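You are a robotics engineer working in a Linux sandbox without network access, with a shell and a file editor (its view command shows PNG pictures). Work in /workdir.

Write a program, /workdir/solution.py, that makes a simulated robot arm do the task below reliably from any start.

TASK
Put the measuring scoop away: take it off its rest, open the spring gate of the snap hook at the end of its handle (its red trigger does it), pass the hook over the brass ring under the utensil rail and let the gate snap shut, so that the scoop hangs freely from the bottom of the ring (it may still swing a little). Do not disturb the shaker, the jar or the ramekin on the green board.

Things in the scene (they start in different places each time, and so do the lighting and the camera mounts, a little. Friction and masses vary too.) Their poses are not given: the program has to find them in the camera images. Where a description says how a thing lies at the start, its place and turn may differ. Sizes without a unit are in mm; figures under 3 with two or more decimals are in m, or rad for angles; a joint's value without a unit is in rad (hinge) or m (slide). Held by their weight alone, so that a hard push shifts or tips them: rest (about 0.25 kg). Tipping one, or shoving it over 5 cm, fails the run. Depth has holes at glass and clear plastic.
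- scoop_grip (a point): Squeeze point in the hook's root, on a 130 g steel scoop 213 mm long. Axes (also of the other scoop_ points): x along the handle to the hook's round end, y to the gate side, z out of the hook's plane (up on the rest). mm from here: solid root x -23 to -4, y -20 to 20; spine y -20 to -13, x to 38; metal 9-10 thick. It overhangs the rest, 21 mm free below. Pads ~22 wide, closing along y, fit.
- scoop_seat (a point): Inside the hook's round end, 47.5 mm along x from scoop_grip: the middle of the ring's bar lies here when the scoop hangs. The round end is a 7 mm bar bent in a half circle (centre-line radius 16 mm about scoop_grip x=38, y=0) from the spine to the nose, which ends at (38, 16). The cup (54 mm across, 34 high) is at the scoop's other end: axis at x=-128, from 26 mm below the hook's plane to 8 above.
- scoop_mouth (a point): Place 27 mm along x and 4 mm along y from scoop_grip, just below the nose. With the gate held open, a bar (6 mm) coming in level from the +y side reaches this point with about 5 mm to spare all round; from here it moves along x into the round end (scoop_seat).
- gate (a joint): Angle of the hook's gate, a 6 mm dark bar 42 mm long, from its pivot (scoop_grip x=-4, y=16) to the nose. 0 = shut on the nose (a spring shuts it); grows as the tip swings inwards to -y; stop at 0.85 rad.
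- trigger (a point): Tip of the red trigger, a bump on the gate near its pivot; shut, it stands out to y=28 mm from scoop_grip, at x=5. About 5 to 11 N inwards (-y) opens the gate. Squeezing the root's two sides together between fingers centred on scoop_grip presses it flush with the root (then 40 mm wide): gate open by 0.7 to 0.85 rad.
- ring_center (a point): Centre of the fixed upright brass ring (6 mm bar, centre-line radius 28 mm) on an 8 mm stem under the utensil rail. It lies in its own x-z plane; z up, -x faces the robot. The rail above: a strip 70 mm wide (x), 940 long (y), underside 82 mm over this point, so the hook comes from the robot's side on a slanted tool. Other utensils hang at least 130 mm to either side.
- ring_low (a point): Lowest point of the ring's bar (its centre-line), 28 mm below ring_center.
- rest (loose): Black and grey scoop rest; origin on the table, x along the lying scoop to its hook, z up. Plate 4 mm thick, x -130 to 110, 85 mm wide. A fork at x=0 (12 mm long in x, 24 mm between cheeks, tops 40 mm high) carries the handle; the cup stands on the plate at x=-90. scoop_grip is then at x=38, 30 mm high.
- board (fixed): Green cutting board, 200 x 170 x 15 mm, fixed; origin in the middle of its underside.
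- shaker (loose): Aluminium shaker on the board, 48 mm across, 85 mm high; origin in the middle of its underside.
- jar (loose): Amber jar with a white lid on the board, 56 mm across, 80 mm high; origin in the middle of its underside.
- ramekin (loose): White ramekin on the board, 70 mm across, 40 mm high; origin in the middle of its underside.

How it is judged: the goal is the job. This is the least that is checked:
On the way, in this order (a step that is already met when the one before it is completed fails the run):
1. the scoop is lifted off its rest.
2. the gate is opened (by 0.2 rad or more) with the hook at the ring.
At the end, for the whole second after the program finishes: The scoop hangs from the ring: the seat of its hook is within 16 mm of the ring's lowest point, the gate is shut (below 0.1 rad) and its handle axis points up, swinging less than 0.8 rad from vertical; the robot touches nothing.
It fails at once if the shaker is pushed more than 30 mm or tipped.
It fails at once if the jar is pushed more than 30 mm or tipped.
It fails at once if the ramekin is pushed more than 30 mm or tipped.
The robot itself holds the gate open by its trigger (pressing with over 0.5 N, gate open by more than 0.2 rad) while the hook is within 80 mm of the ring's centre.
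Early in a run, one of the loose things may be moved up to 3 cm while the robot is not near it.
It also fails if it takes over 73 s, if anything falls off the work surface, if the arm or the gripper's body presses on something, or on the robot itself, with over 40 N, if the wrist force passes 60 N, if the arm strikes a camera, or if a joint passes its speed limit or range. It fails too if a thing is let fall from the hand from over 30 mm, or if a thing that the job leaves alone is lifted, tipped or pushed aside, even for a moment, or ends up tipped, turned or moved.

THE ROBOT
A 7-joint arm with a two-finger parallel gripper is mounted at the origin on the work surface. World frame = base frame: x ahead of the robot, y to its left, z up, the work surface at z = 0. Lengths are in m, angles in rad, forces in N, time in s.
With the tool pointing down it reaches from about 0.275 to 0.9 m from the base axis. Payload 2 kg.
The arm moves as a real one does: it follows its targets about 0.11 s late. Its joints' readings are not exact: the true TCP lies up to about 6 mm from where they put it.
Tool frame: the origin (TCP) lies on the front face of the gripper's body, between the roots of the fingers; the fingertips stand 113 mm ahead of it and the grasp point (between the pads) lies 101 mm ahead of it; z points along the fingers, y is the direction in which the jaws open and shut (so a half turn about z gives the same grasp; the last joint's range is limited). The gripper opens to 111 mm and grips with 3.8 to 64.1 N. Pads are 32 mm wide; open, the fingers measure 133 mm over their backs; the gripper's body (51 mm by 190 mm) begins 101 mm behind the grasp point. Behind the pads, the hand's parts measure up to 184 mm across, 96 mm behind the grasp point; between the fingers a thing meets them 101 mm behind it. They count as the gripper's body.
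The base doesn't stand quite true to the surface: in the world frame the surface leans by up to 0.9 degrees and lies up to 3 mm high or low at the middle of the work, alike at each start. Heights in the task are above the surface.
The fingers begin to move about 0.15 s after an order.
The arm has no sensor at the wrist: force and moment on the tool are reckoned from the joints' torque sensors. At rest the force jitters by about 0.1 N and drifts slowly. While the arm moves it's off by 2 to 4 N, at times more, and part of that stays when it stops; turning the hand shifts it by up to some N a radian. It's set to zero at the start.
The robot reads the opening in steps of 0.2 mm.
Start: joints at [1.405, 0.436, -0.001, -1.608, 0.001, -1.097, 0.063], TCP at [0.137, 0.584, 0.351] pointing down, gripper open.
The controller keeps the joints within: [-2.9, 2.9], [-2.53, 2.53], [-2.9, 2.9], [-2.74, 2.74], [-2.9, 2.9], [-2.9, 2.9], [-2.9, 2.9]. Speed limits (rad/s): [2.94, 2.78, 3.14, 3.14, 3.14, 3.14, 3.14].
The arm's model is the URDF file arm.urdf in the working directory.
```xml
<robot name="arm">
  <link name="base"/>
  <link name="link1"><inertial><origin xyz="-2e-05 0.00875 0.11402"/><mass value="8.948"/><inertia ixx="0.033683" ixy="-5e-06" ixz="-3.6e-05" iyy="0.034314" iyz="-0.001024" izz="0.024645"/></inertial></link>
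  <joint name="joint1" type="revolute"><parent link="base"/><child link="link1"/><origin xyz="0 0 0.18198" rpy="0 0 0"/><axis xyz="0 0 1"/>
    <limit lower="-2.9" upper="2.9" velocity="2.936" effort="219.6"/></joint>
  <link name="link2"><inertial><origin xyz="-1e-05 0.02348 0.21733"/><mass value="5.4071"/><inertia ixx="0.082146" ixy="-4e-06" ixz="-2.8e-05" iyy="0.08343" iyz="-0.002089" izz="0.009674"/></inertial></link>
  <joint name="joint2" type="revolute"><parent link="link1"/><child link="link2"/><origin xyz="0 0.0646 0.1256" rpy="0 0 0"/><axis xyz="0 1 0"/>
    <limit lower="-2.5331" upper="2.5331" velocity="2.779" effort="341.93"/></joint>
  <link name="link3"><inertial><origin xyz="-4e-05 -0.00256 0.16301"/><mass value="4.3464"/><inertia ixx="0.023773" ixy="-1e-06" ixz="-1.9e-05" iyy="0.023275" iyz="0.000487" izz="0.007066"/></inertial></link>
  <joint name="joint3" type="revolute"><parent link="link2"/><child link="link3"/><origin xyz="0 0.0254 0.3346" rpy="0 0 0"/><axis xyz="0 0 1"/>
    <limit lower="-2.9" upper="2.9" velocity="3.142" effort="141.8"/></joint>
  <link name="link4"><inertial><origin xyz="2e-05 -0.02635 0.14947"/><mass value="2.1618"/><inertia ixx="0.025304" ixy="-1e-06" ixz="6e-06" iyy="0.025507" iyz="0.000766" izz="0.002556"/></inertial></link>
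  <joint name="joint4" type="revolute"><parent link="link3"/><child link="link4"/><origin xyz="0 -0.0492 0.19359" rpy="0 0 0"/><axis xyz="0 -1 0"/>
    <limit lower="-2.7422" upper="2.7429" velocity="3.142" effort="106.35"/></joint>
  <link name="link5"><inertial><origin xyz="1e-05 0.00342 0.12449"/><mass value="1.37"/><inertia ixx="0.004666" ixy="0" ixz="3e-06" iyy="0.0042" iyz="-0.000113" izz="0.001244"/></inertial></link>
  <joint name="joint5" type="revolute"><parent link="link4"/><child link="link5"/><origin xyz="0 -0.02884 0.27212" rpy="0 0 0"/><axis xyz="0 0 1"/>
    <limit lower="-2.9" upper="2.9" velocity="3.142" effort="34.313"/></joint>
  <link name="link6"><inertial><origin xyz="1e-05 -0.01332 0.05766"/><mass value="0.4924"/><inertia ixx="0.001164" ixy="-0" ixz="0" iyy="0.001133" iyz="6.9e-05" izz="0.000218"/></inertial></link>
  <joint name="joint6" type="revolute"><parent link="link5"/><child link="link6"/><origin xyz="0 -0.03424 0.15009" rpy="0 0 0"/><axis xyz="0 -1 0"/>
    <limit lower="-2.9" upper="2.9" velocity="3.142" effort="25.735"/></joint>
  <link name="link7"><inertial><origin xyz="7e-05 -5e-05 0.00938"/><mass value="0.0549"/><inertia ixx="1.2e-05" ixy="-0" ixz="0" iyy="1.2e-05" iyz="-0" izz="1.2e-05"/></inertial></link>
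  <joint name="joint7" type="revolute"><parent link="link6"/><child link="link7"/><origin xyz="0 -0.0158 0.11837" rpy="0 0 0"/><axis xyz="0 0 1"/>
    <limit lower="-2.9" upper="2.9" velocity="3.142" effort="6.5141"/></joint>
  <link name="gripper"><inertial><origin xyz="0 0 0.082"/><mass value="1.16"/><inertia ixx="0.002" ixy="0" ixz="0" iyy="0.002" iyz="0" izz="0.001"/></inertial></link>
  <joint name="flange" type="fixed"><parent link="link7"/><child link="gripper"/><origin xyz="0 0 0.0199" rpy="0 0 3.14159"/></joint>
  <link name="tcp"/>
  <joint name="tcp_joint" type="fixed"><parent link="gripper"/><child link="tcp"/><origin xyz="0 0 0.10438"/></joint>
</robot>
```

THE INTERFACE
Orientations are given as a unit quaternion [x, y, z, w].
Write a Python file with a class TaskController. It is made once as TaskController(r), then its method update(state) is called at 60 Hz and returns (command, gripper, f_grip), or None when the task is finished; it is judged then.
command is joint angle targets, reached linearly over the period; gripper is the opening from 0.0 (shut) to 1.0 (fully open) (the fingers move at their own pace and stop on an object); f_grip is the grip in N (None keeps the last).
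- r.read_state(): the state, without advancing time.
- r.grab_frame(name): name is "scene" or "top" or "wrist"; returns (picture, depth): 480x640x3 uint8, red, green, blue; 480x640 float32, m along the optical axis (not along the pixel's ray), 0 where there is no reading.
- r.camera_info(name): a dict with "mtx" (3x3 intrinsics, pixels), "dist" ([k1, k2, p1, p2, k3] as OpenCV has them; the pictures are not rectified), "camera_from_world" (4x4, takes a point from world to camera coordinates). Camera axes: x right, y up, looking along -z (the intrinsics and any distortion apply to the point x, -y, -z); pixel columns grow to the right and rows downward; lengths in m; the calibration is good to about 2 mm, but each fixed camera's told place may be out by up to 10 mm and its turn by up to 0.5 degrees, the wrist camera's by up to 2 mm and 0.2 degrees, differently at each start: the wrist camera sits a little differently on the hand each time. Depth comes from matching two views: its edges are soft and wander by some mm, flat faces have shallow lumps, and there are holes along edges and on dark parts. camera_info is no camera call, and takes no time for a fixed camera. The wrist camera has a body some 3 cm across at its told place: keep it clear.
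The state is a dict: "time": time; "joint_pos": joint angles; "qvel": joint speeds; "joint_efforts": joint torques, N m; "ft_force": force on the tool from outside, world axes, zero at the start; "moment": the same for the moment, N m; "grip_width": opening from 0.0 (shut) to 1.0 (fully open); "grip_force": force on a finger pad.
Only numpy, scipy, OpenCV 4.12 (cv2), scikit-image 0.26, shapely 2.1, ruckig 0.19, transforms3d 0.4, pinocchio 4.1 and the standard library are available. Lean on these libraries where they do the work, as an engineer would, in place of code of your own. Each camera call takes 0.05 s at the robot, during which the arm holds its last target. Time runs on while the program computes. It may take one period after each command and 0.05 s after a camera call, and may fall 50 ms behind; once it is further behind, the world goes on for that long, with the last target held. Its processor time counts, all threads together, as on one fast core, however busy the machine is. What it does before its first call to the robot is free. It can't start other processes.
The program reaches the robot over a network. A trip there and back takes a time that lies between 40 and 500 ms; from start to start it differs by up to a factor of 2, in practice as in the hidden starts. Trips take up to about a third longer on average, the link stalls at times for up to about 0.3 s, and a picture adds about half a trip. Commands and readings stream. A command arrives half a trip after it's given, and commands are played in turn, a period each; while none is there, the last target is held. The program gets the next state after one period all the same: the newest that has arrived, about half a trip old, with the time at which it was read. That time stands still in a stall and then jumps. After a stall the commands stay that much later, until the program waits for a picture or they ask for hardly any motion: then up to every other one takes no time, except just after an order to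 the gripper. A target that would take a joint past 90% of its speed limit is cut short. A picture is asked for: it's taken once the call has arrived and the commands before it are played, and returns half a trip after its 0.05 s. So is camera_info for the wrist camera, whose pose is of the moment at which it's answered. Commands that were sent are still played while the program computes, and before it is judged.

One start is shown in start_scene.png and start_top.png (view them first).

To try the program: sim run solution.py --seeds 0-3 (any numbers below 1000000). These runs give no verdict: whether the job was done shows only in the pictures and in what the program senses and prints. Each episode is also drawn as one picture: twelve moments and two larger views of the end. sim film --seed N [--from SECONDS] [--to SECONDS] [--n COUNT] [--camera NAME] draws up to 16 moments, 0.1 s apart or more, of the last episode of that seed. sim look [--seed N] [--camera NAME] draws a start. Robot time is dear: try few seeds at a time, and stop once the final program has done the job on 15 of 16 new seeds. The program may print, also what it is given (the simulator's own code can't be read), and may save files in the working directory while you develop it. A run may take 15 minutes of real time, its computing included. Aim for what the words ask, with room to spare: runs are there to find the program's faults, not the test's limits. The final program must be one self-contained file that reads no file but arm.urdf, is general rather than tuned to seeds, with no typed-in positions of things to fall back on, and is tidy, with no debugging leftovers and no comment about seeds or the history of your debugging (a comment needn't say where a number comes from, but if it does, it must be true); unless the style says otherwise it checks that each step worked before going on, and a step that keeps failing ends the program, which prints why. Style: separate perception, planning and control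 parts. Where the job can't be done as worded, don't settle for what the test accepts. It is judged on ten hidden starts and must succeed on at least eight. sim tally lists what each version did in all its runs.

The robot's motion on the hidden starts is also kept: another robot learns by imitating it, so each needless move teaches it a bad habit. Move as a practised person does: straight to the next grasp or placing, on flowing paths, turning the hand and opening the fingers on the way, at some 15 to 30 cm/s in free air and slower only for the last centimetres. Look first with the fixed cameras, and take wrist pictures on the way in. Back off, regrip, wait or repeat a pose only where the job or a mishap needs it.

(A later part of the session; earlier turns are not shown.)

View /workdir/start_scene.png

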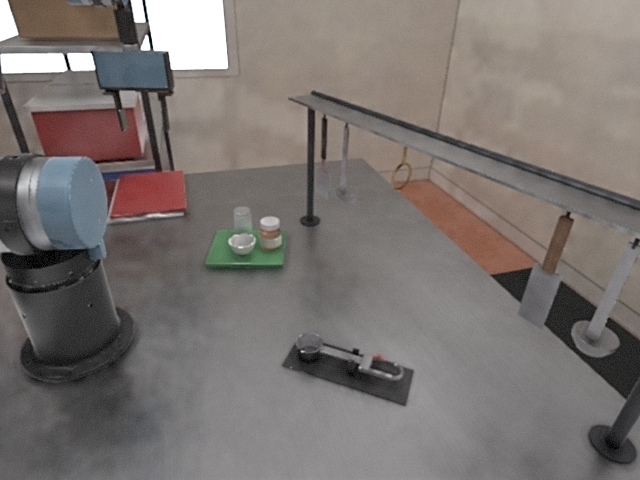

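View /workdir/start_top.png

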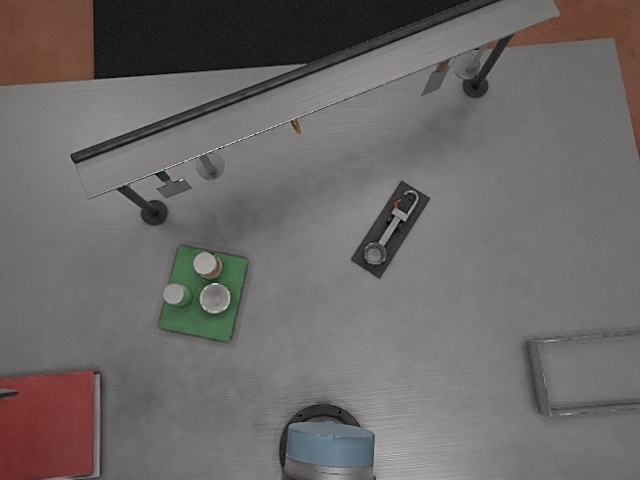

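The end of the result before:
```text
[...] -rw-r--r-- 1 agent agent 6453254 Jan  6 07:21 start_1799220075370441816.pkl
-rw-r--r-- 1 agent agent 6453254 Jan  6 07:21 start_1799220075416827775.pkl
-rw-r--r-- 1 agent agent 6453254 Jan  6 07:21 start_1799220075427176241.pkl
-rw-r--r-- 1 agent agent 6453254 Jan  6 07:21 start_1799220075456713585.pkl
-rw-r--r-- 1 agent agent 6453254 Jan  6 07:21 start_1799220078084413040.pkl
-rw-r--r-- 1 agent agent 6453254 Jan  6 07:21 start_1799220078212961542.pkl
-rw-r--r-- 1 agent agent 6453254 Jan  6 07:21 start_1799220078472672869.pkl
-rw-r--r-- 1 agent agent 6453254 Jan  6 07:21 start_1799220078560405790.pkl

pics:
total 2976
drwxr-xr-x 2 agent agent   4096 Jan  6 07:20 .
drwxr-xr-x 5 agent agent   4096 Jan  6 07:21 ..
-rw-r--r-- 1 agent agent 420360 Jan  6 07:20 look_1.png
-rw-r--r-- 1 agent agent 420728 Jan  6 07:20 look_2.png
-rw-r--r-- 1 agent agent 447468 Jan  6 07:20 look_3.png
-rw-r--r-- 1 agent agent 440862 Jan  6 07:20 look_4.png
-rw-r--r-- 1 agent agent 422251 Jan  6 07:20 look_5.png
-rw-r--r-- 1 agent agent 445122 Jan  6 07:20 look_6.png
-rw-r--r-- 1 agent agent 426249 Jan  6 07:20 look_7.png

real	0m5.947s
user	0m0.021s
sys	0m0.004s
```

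```bash
cd /workdir; cat > dev/c.py <<'E'
import numpy as np, cv2, pickle, glob, pinocchio as pin
np.set_printoptions(precision=4,suppress=True,linewidth=160)
def cloud(fr):
    rgb,d,info=fr
    u,v=np.meshgrid(np.arange(640),np.arange(480))
    n=cv2.undistortPoints(np.stack([u,v],-1).reshape(-1,1,2).astype(float),info['mtx'],info['dist']).reshape(480,640,2)
    P=np.stack([n[...,0]*d,-n[...,1]*d,-d],-1)
    T=np.linalg.inv(info['camera_from_world'])
    return P@T[:3,:3].T+T[:3,3]
def col(z,lo,hi,valid):
    im=cv2.applyColorMap(np.clip((z-lo)/(hi-lo)*255,0,255).astype(np.uint8),cv2.COLORMAP_TURBO); im[~valid]=0; return im
m=pin.buildModelFromUrdf('/workdir/arm.urdf'); dd=m.createData(); fid=m.getFrameId('tcp')
def fk(q):
    pin.framesForwardKinematics(m,dd,np.asarray(q)); return dd.oMf[fid].homogeneous.copy()
E
cat > dev/v.py <<'E'
from c import *
F=sorted(glob.glob('/workdir/data/start*'))
rows=[]
for i,f in enumerate(F):
    d=pickle.load(open(f,'rb'))
    if i<2:
        for n in ['scene','top']: print(n,d[n][2]['mtx'],d[n][2]['dist'],np.linalg.inv(d[n][2]['camera_from_world']),sep='\n')
    if i<3: print(np.linalg.inv(fk(d['state']['joint_pos']))@np.linalg.inv(d['wrist'][2]['camera_from_world']))
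    if i==0: print(fk(d['state']['joint_pos']))
    rows.append(np.hstack([d['top'][0][...,::-1],col(cloud(d['top'])[...,2],-.02,.08,d['top'][1]>0),col(cloud(d['scene'])[...,2],-.02,.5,d['scene'][1]>0)]))
cv2.imwrite('/workdir/m.png',np.vstack(rows[:4]));cv2.imwrite('/workdir/m2.png',np.vstack(rows[4:]))
E
cd dev; python3 v.py
```

View /workdir/m.png

View /workdir/m2.png

```text
scene
[[420.6906   0.     317.8783]
 [  0.     420.6906 229.3764]
 [  0.       0.       1.    ]]
[0.0228 0.     0.     0.     0.    ]
[[ 0.9431  0.2114 -0.2567  0.2759]
 [-0.3305  0.5101 -0.7941 -0.7047]
 [-0.0369  0.8337  0.551   0.6556]
 [ 0.      0.      0.      1.    ]]
top
[[544.3557   0.     314.3056]
 [  0.     544.3557 227.7065]
 [  0.       0.       1.    ]]
[0.0383 0.     0.     0.     0.    ]
[[-0.0951  0.9706 -0.2213  0.2479]
 [-0.9955 -0.0919  0.0246  0.0179]
 [ 0.0036  0.2226  0.9749  1.3278]
 [ 0.      0.      0.      1.    ]]
[[-0.0003  0.968   0.2511  0.079 ]
 [ 1.      0.0001  0.0007  0.0187]
 [ 0.0007  0.2511 -0.968  -0.0837]
 [ 0.      0.      0.      1.    ]]
[[ 0.2277  0.9737 -0.0003  0.1366]
 [ 0.9737 -0.2277 -0.0007  0.5843]
 [-0.0007 -0.0001 -1.      0.3507]
 [ 0.      0.      0.      1.    ]]
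scene
[[420.6906   0.     317.8783]
 [  0.     420.6906 229.3764]
 [  0.       0.       1.    ]]
[0.0228 0.     0.     0.     0.    ]
[[ 0.9562  0.1525 -0.2501  0.2621]
 [-0.2928  0.4846 -0.8242 -0.7343]
 [-0.0045  0.8613  0.508   0.6318]
 [ 0.      0.      0.      1.    ]]
top
[[544.3557   0.     314.3056]
 [  0.     544.3557 227.7065]
 [  0.       0.       1.    ]]
[0.0383 0.     0.     0.     0.    ]
[[-0.0383  0.9738 -0.2242  0.2328]
 [-0.9992 -0.0398 -0.0024  0.0028]
 [-0.0113  0.2239  0.9745  1.3182]
 [ 0.      0.      0.      1.    ]]
[[-0.0003  0.968   0.251   0.079 ]
 [ 1.      0.0001  0.0007  0.0187]
 [ 0.0007  0.251  -0.968  -0.0837]
 [ 0.      0.      0.      1.    ]]
[[-0.0003  0.968   0.2511  0.079 ]
 [ 1.      0.0001  0.0007  0.0188]
 [ 0.0007  0.2511 -0.968  -0.0837]
 [ 0.      0.      0.      1.    ]]
```

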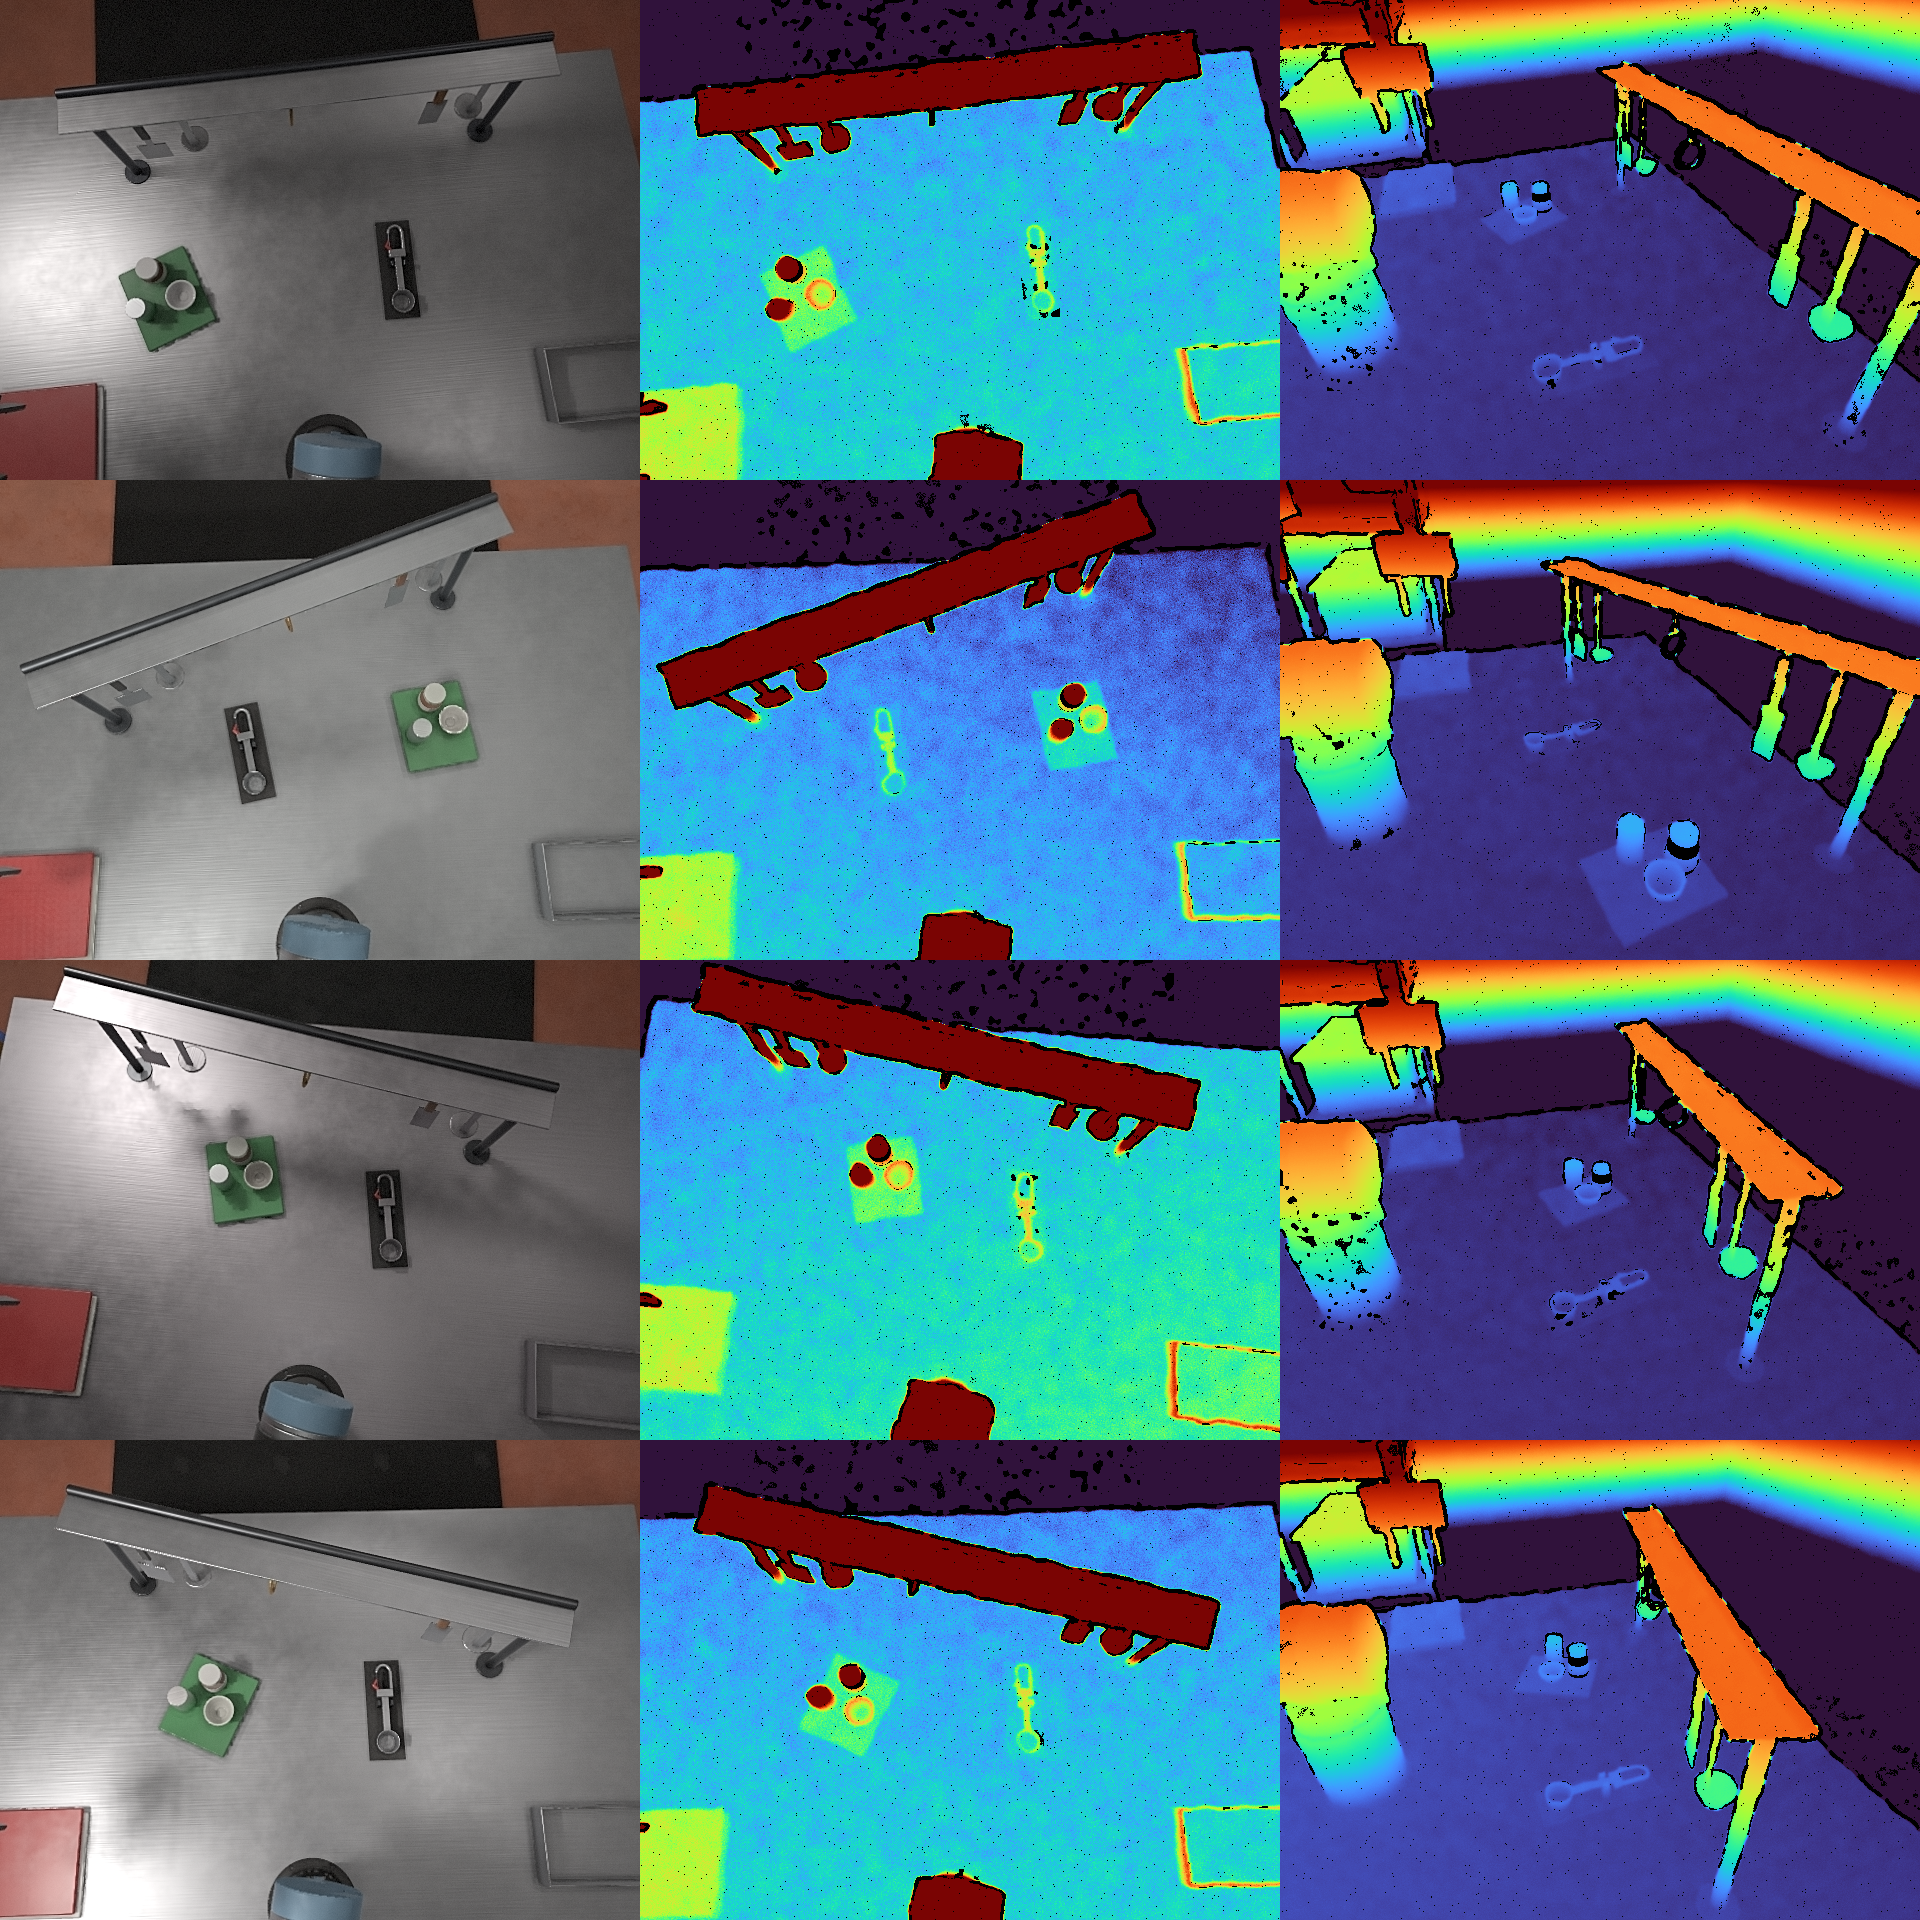

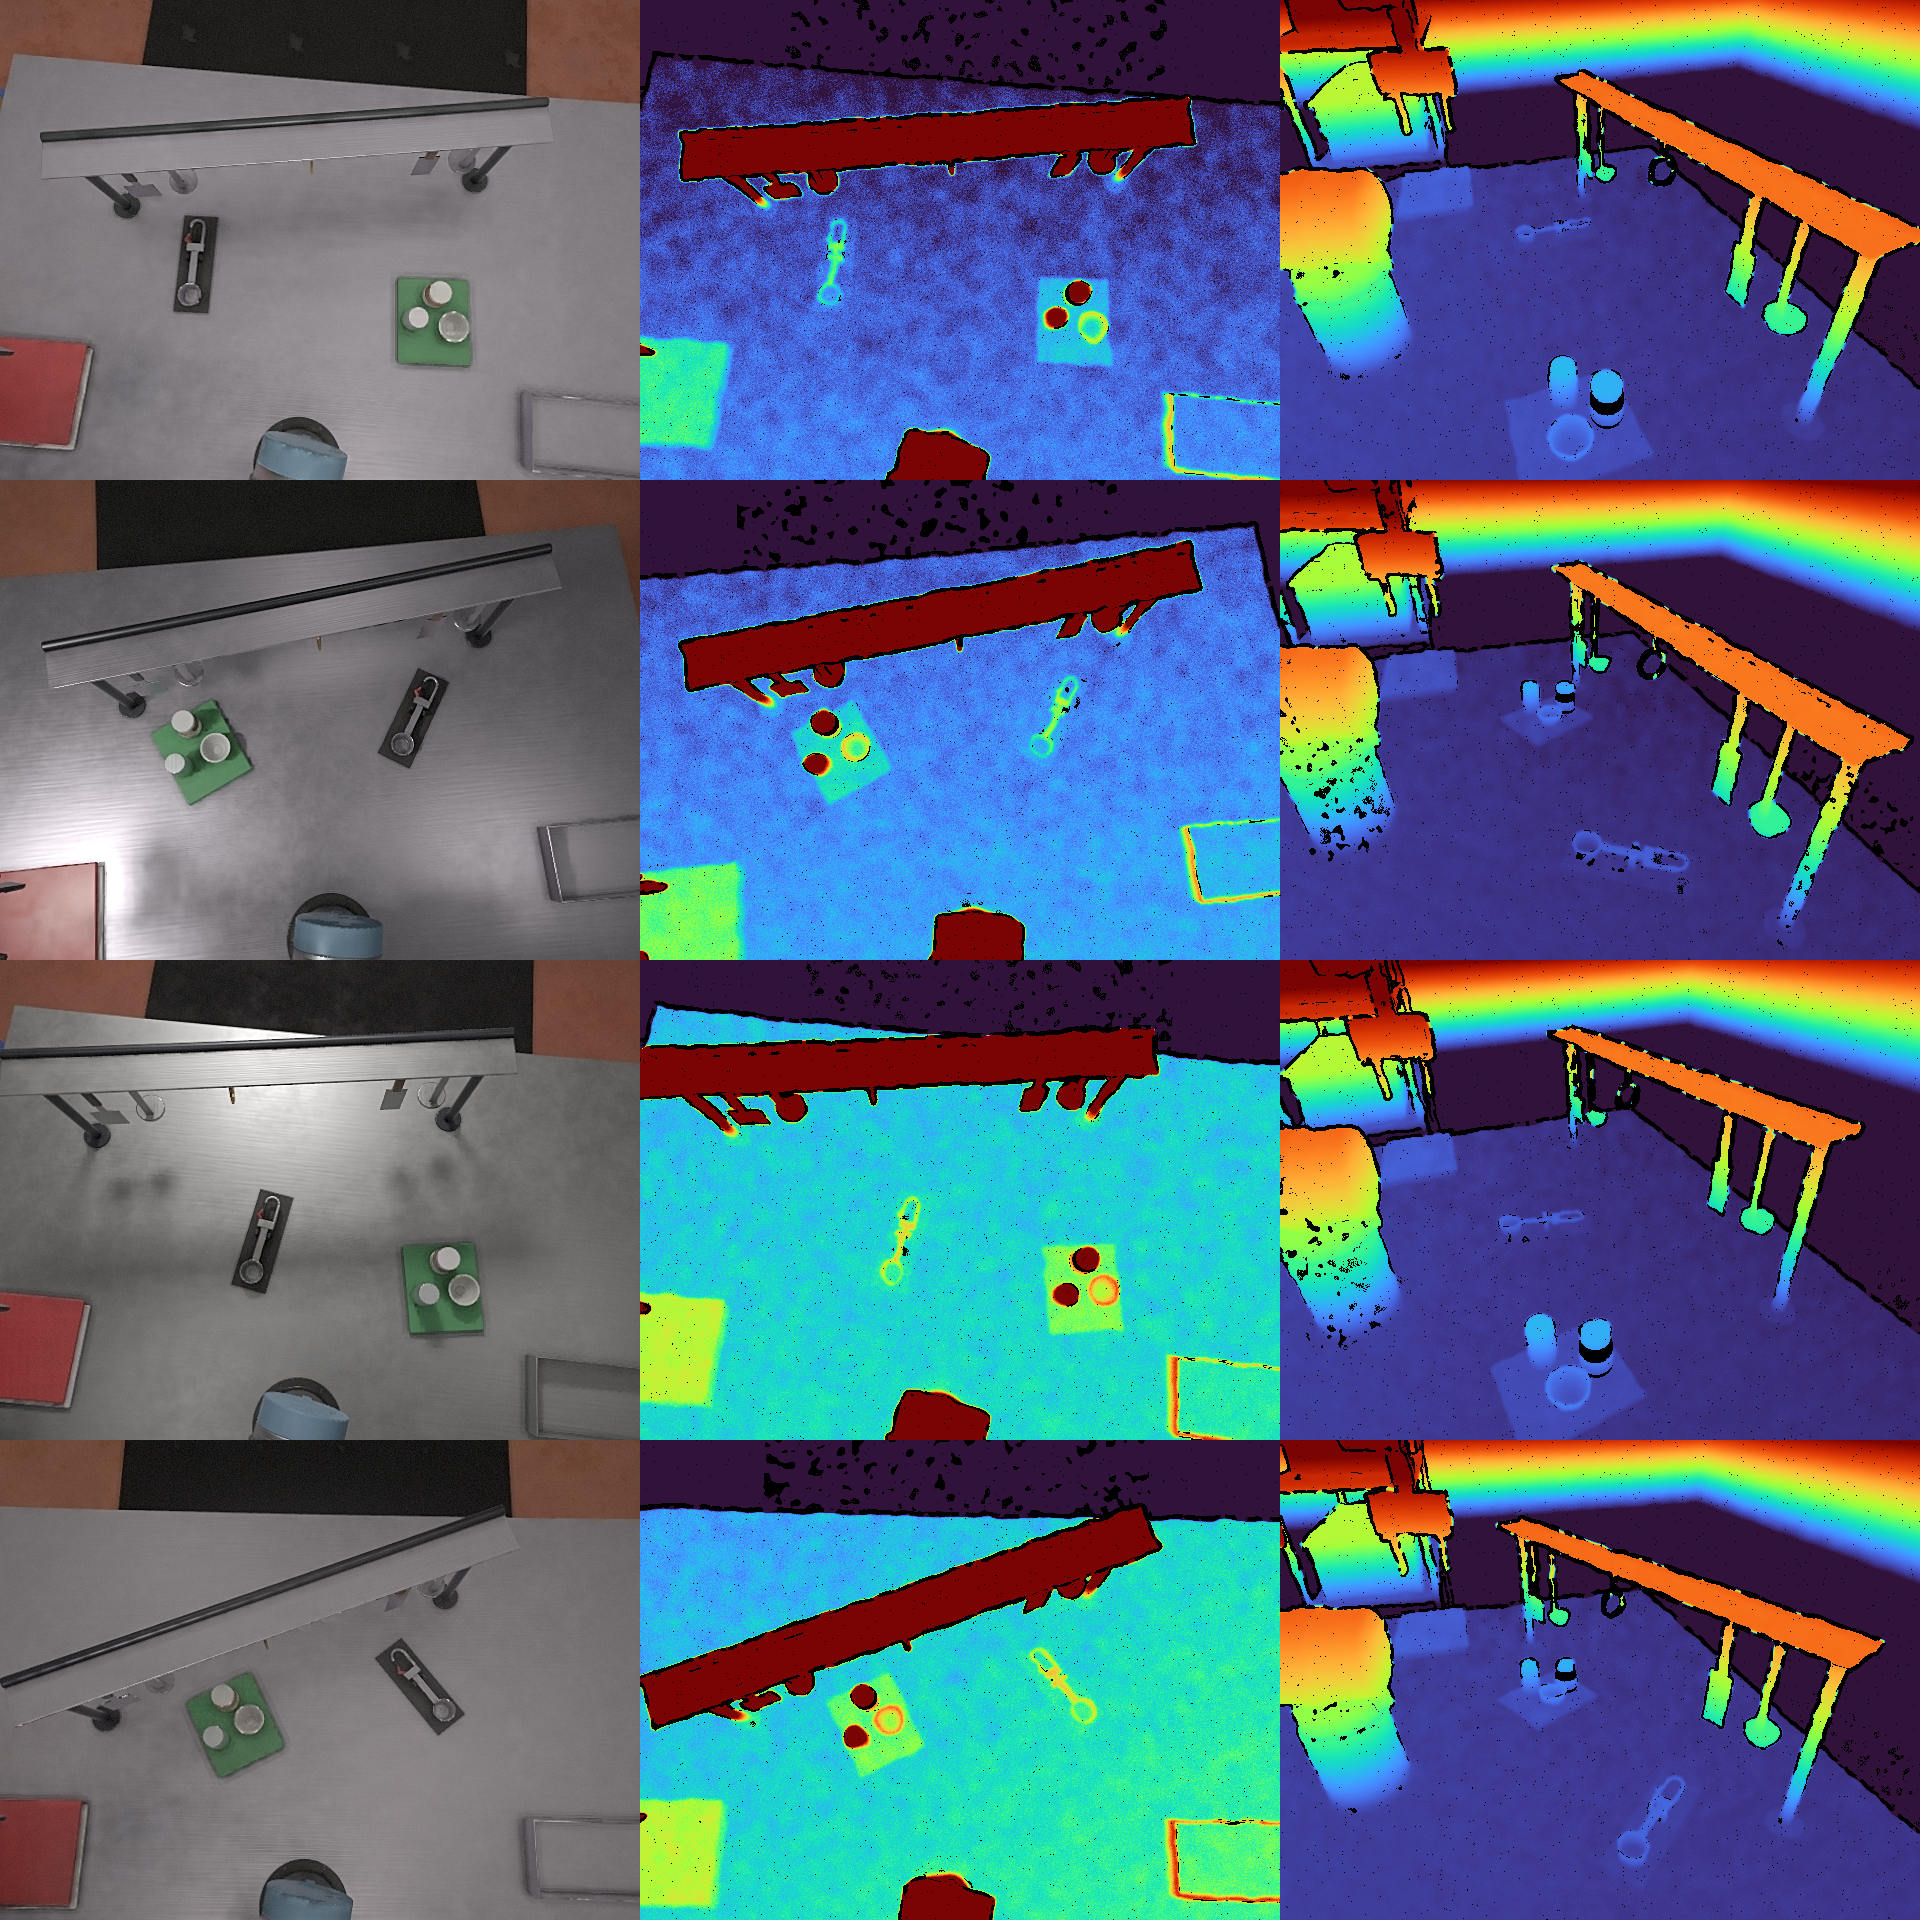

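```bash
cd /workdir/dev; cat > v2.py <<'E'
from c import *
from scipy import ndimage as ndi
F=sorted(glob.glob('/workdir/data/start*'))
rows=[]
for i,f in enumerate(F):
    d=pickle.load(open(f,'rb'))
    P=cloud(d['top']); ok=d['top'][1]>0
    t=P[ok&(abs(P[...,2])<.03)&(P[...,0]>.15)&(P[...,0]<.8)][::10]
    for tol in (.02,.008,.004):
        c=np.linalg.lstsq(np.c_[t[:,:2],np.ones(len(t))],t[:,2],rcond=None)[0]; t=t[abs(np.c_[t[:,:2],np.ones(len(t))]@c-t[:,2])<tol]
    h=P[...,2]-P[...,:2]@c[:2]-c[2]
    lab,n=ndi.label(ok&(h>.3)&(P[...,0]>.3)); k=np.argmax(np.bincount(lab.ravel())[1:])+1
    R=P[lab==k]; hh=h[lab==k]; z=np.median(hh); s=abs(hh-z)<.03
    rc=cv2.minAreaRect((R[s,:2]*1000).astype(np.float32))
    print(i,'plane',c,'z',round(z,4),np.round(rc[0]),np.round(rc[1]),round(rc[2],1))
    a=np.radians(rc[2]); u=np.array([np.cos(a),np.sin(a)]); 
    if abs(u[0])<.7: u=np.array([u[1],-u[0]])
    u*=np.sign(u[0]); v=np.array([-u[1],u[0]])
    X=(P[...,:2]-np.array(rc[0])/1000)@u; Y=(P[...,:2]-np.array(rc[0])/1000)@v
    if i<2:
      for x in np.arange(-.05,.05,.008): 
        s=ok&(abs(X-x)<.004)&(abs(Y)<.4)&(h>.3); print('  ',round(x,3),s.sum(),np.median(h[s]) if s.any() else 0)
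    s=ok&(abs(X)<.06)&(abs(Y)<.15)&(h>.2)&(h<z-.03); print('   ring',s.sum(),np.median(X[s]),np.median(Y[s]),np.median(h[s]), np.median(P[s],0))
    cen=np.r_[np.array(rc[0])/1000+v*np.nan_to_num(np.median(Y[s])),z-.085]
    row=[]
    for n in ['top','scene']:
        I=d[n][2]; p=I['camera_from_world']@np.r_[cen,1]; uv=(I['mtx']@np.array([p[0],-p[1],-p[2]])); uv=uv[:2]/uv[2]
        row.append(cv2.resize(cv2.getRectSubPix(d[n][0][...,::-1].copy(),(80,80),tuple(uv)),None,fx=5,fy=5,interpolation=cv2.INTER_NEAREST))
    rows.append(np.vstack(row))
cv2.imwrite('/workdir/m.png',np.vstack([np.hstack(rows[:4]),np.hstack(rows[4:])]))
E
python3 v2.py
```

View /workdir/m.png

```text
0 plane [-0.0075  0.0006  0.0099] z 0.3792 [751. -26.] [105. 966.] 2.0
   -0.05 987 0.37750358064666517
   -0.042 2013 0.3785440374581198
   -0.034 1756 0.3788813549380473
   -0.026 1707 0.3788434767486747
   -0.018 1683 0.3789089934402293
   -0.01 1658 0.3789170541148675
   -0.002 1652 0.3789930315789129
   0.006 1628 0.3789408555218189
   0.014 1885 0.3795505748169586
   0.022 2038 0.38514753001999064
   0.03 564 0.38479184101274405
   0.038 145 0.3745678990372801
   0.046 60 0.35997391346192464
   ring 66 -0.03199427120204942 -0.006714121933881377 0.33782251732132906 [ 0.7219 -0.0332  0.342 ]
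1 plane [-0.0136  0.0066  0.0048] z 0.3783 [674.  69.] [101. 970.] 19.3
   -0.05 495 0.37690906488403786
   -0.042 2217 0.3773919730542005
   -0.034 1843 0.37786791092515454
   -0.026 1771 0.3780986588746102
   -0.018 1735 0.3780985435981373
   -0.01 1731 0.37808788542362043
   -0.002 1686 0.3780375173114525
   0.006 1698 0.37798887155937205
   0.014 2107 0.3791097903259111
   0.022 2122 0.38512460548903915
   0.03 627 0.3839509374582635
   0.038 200 0.37164808344327693
   0.046 86 0.35716115359663525
   ring 152 -0.020882410267145615 0.010595946259288494 0.32554934796164264 [0.6611 0.0733 0.3218]
2 plane [-0.013  -0.0067  0.0149] z 0.3779 [716.  56.] [963. 104.] 80.9
   ring 118 -0.032656164498477594 -0.01995742034490494 0.3353346966469479 [0.6909 0.042  0.341 ]
3 plane [-0.013   0.0008  0.0105] z 0.3785 [657. -14.] [963. 101.] 74.8
   ring 116 -0.028048285346465855 0.07026751877979964 0.33047804070660725 [0.6524 0.0603 0.3327]
4 plane [-0.0154 -0.0007 -0.0039] z 0.38 [632.  45.] [103. 976.] 8.8
   ring 98 -0.019076028251348465 0.017721861506731978 0.3090979491868395 [0.6159 0.0599 0.2959]
5 plane [-0.0121 -0.0002  0.0023] z 0.3786 [632. -11.] [104. 971.] 6.0
   ring 52 -0.03709180055022381 -0.020162863175889917 0.33885084839253815 [ 0.6059 -0.0332  0.3341]
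6 plane [-0.0058 -0.0019  0.0117] z 0.3763 [680. 133.] [108. 964.] 8.6
   ring 73 -0.02324227988612506 0.06391960911338142 0.30052872326907637 [0.6491 0.1931 0.3081]
7 plane [-0.0094 -0.0072  0.0146] z 0.3765 [569.  70.] [ 98. 961.] 21.8
   ring 99 -0.03036745972195742 0.024058957826733784 0.3371066729150426 [0.5602 0.0821 0.3455]
```

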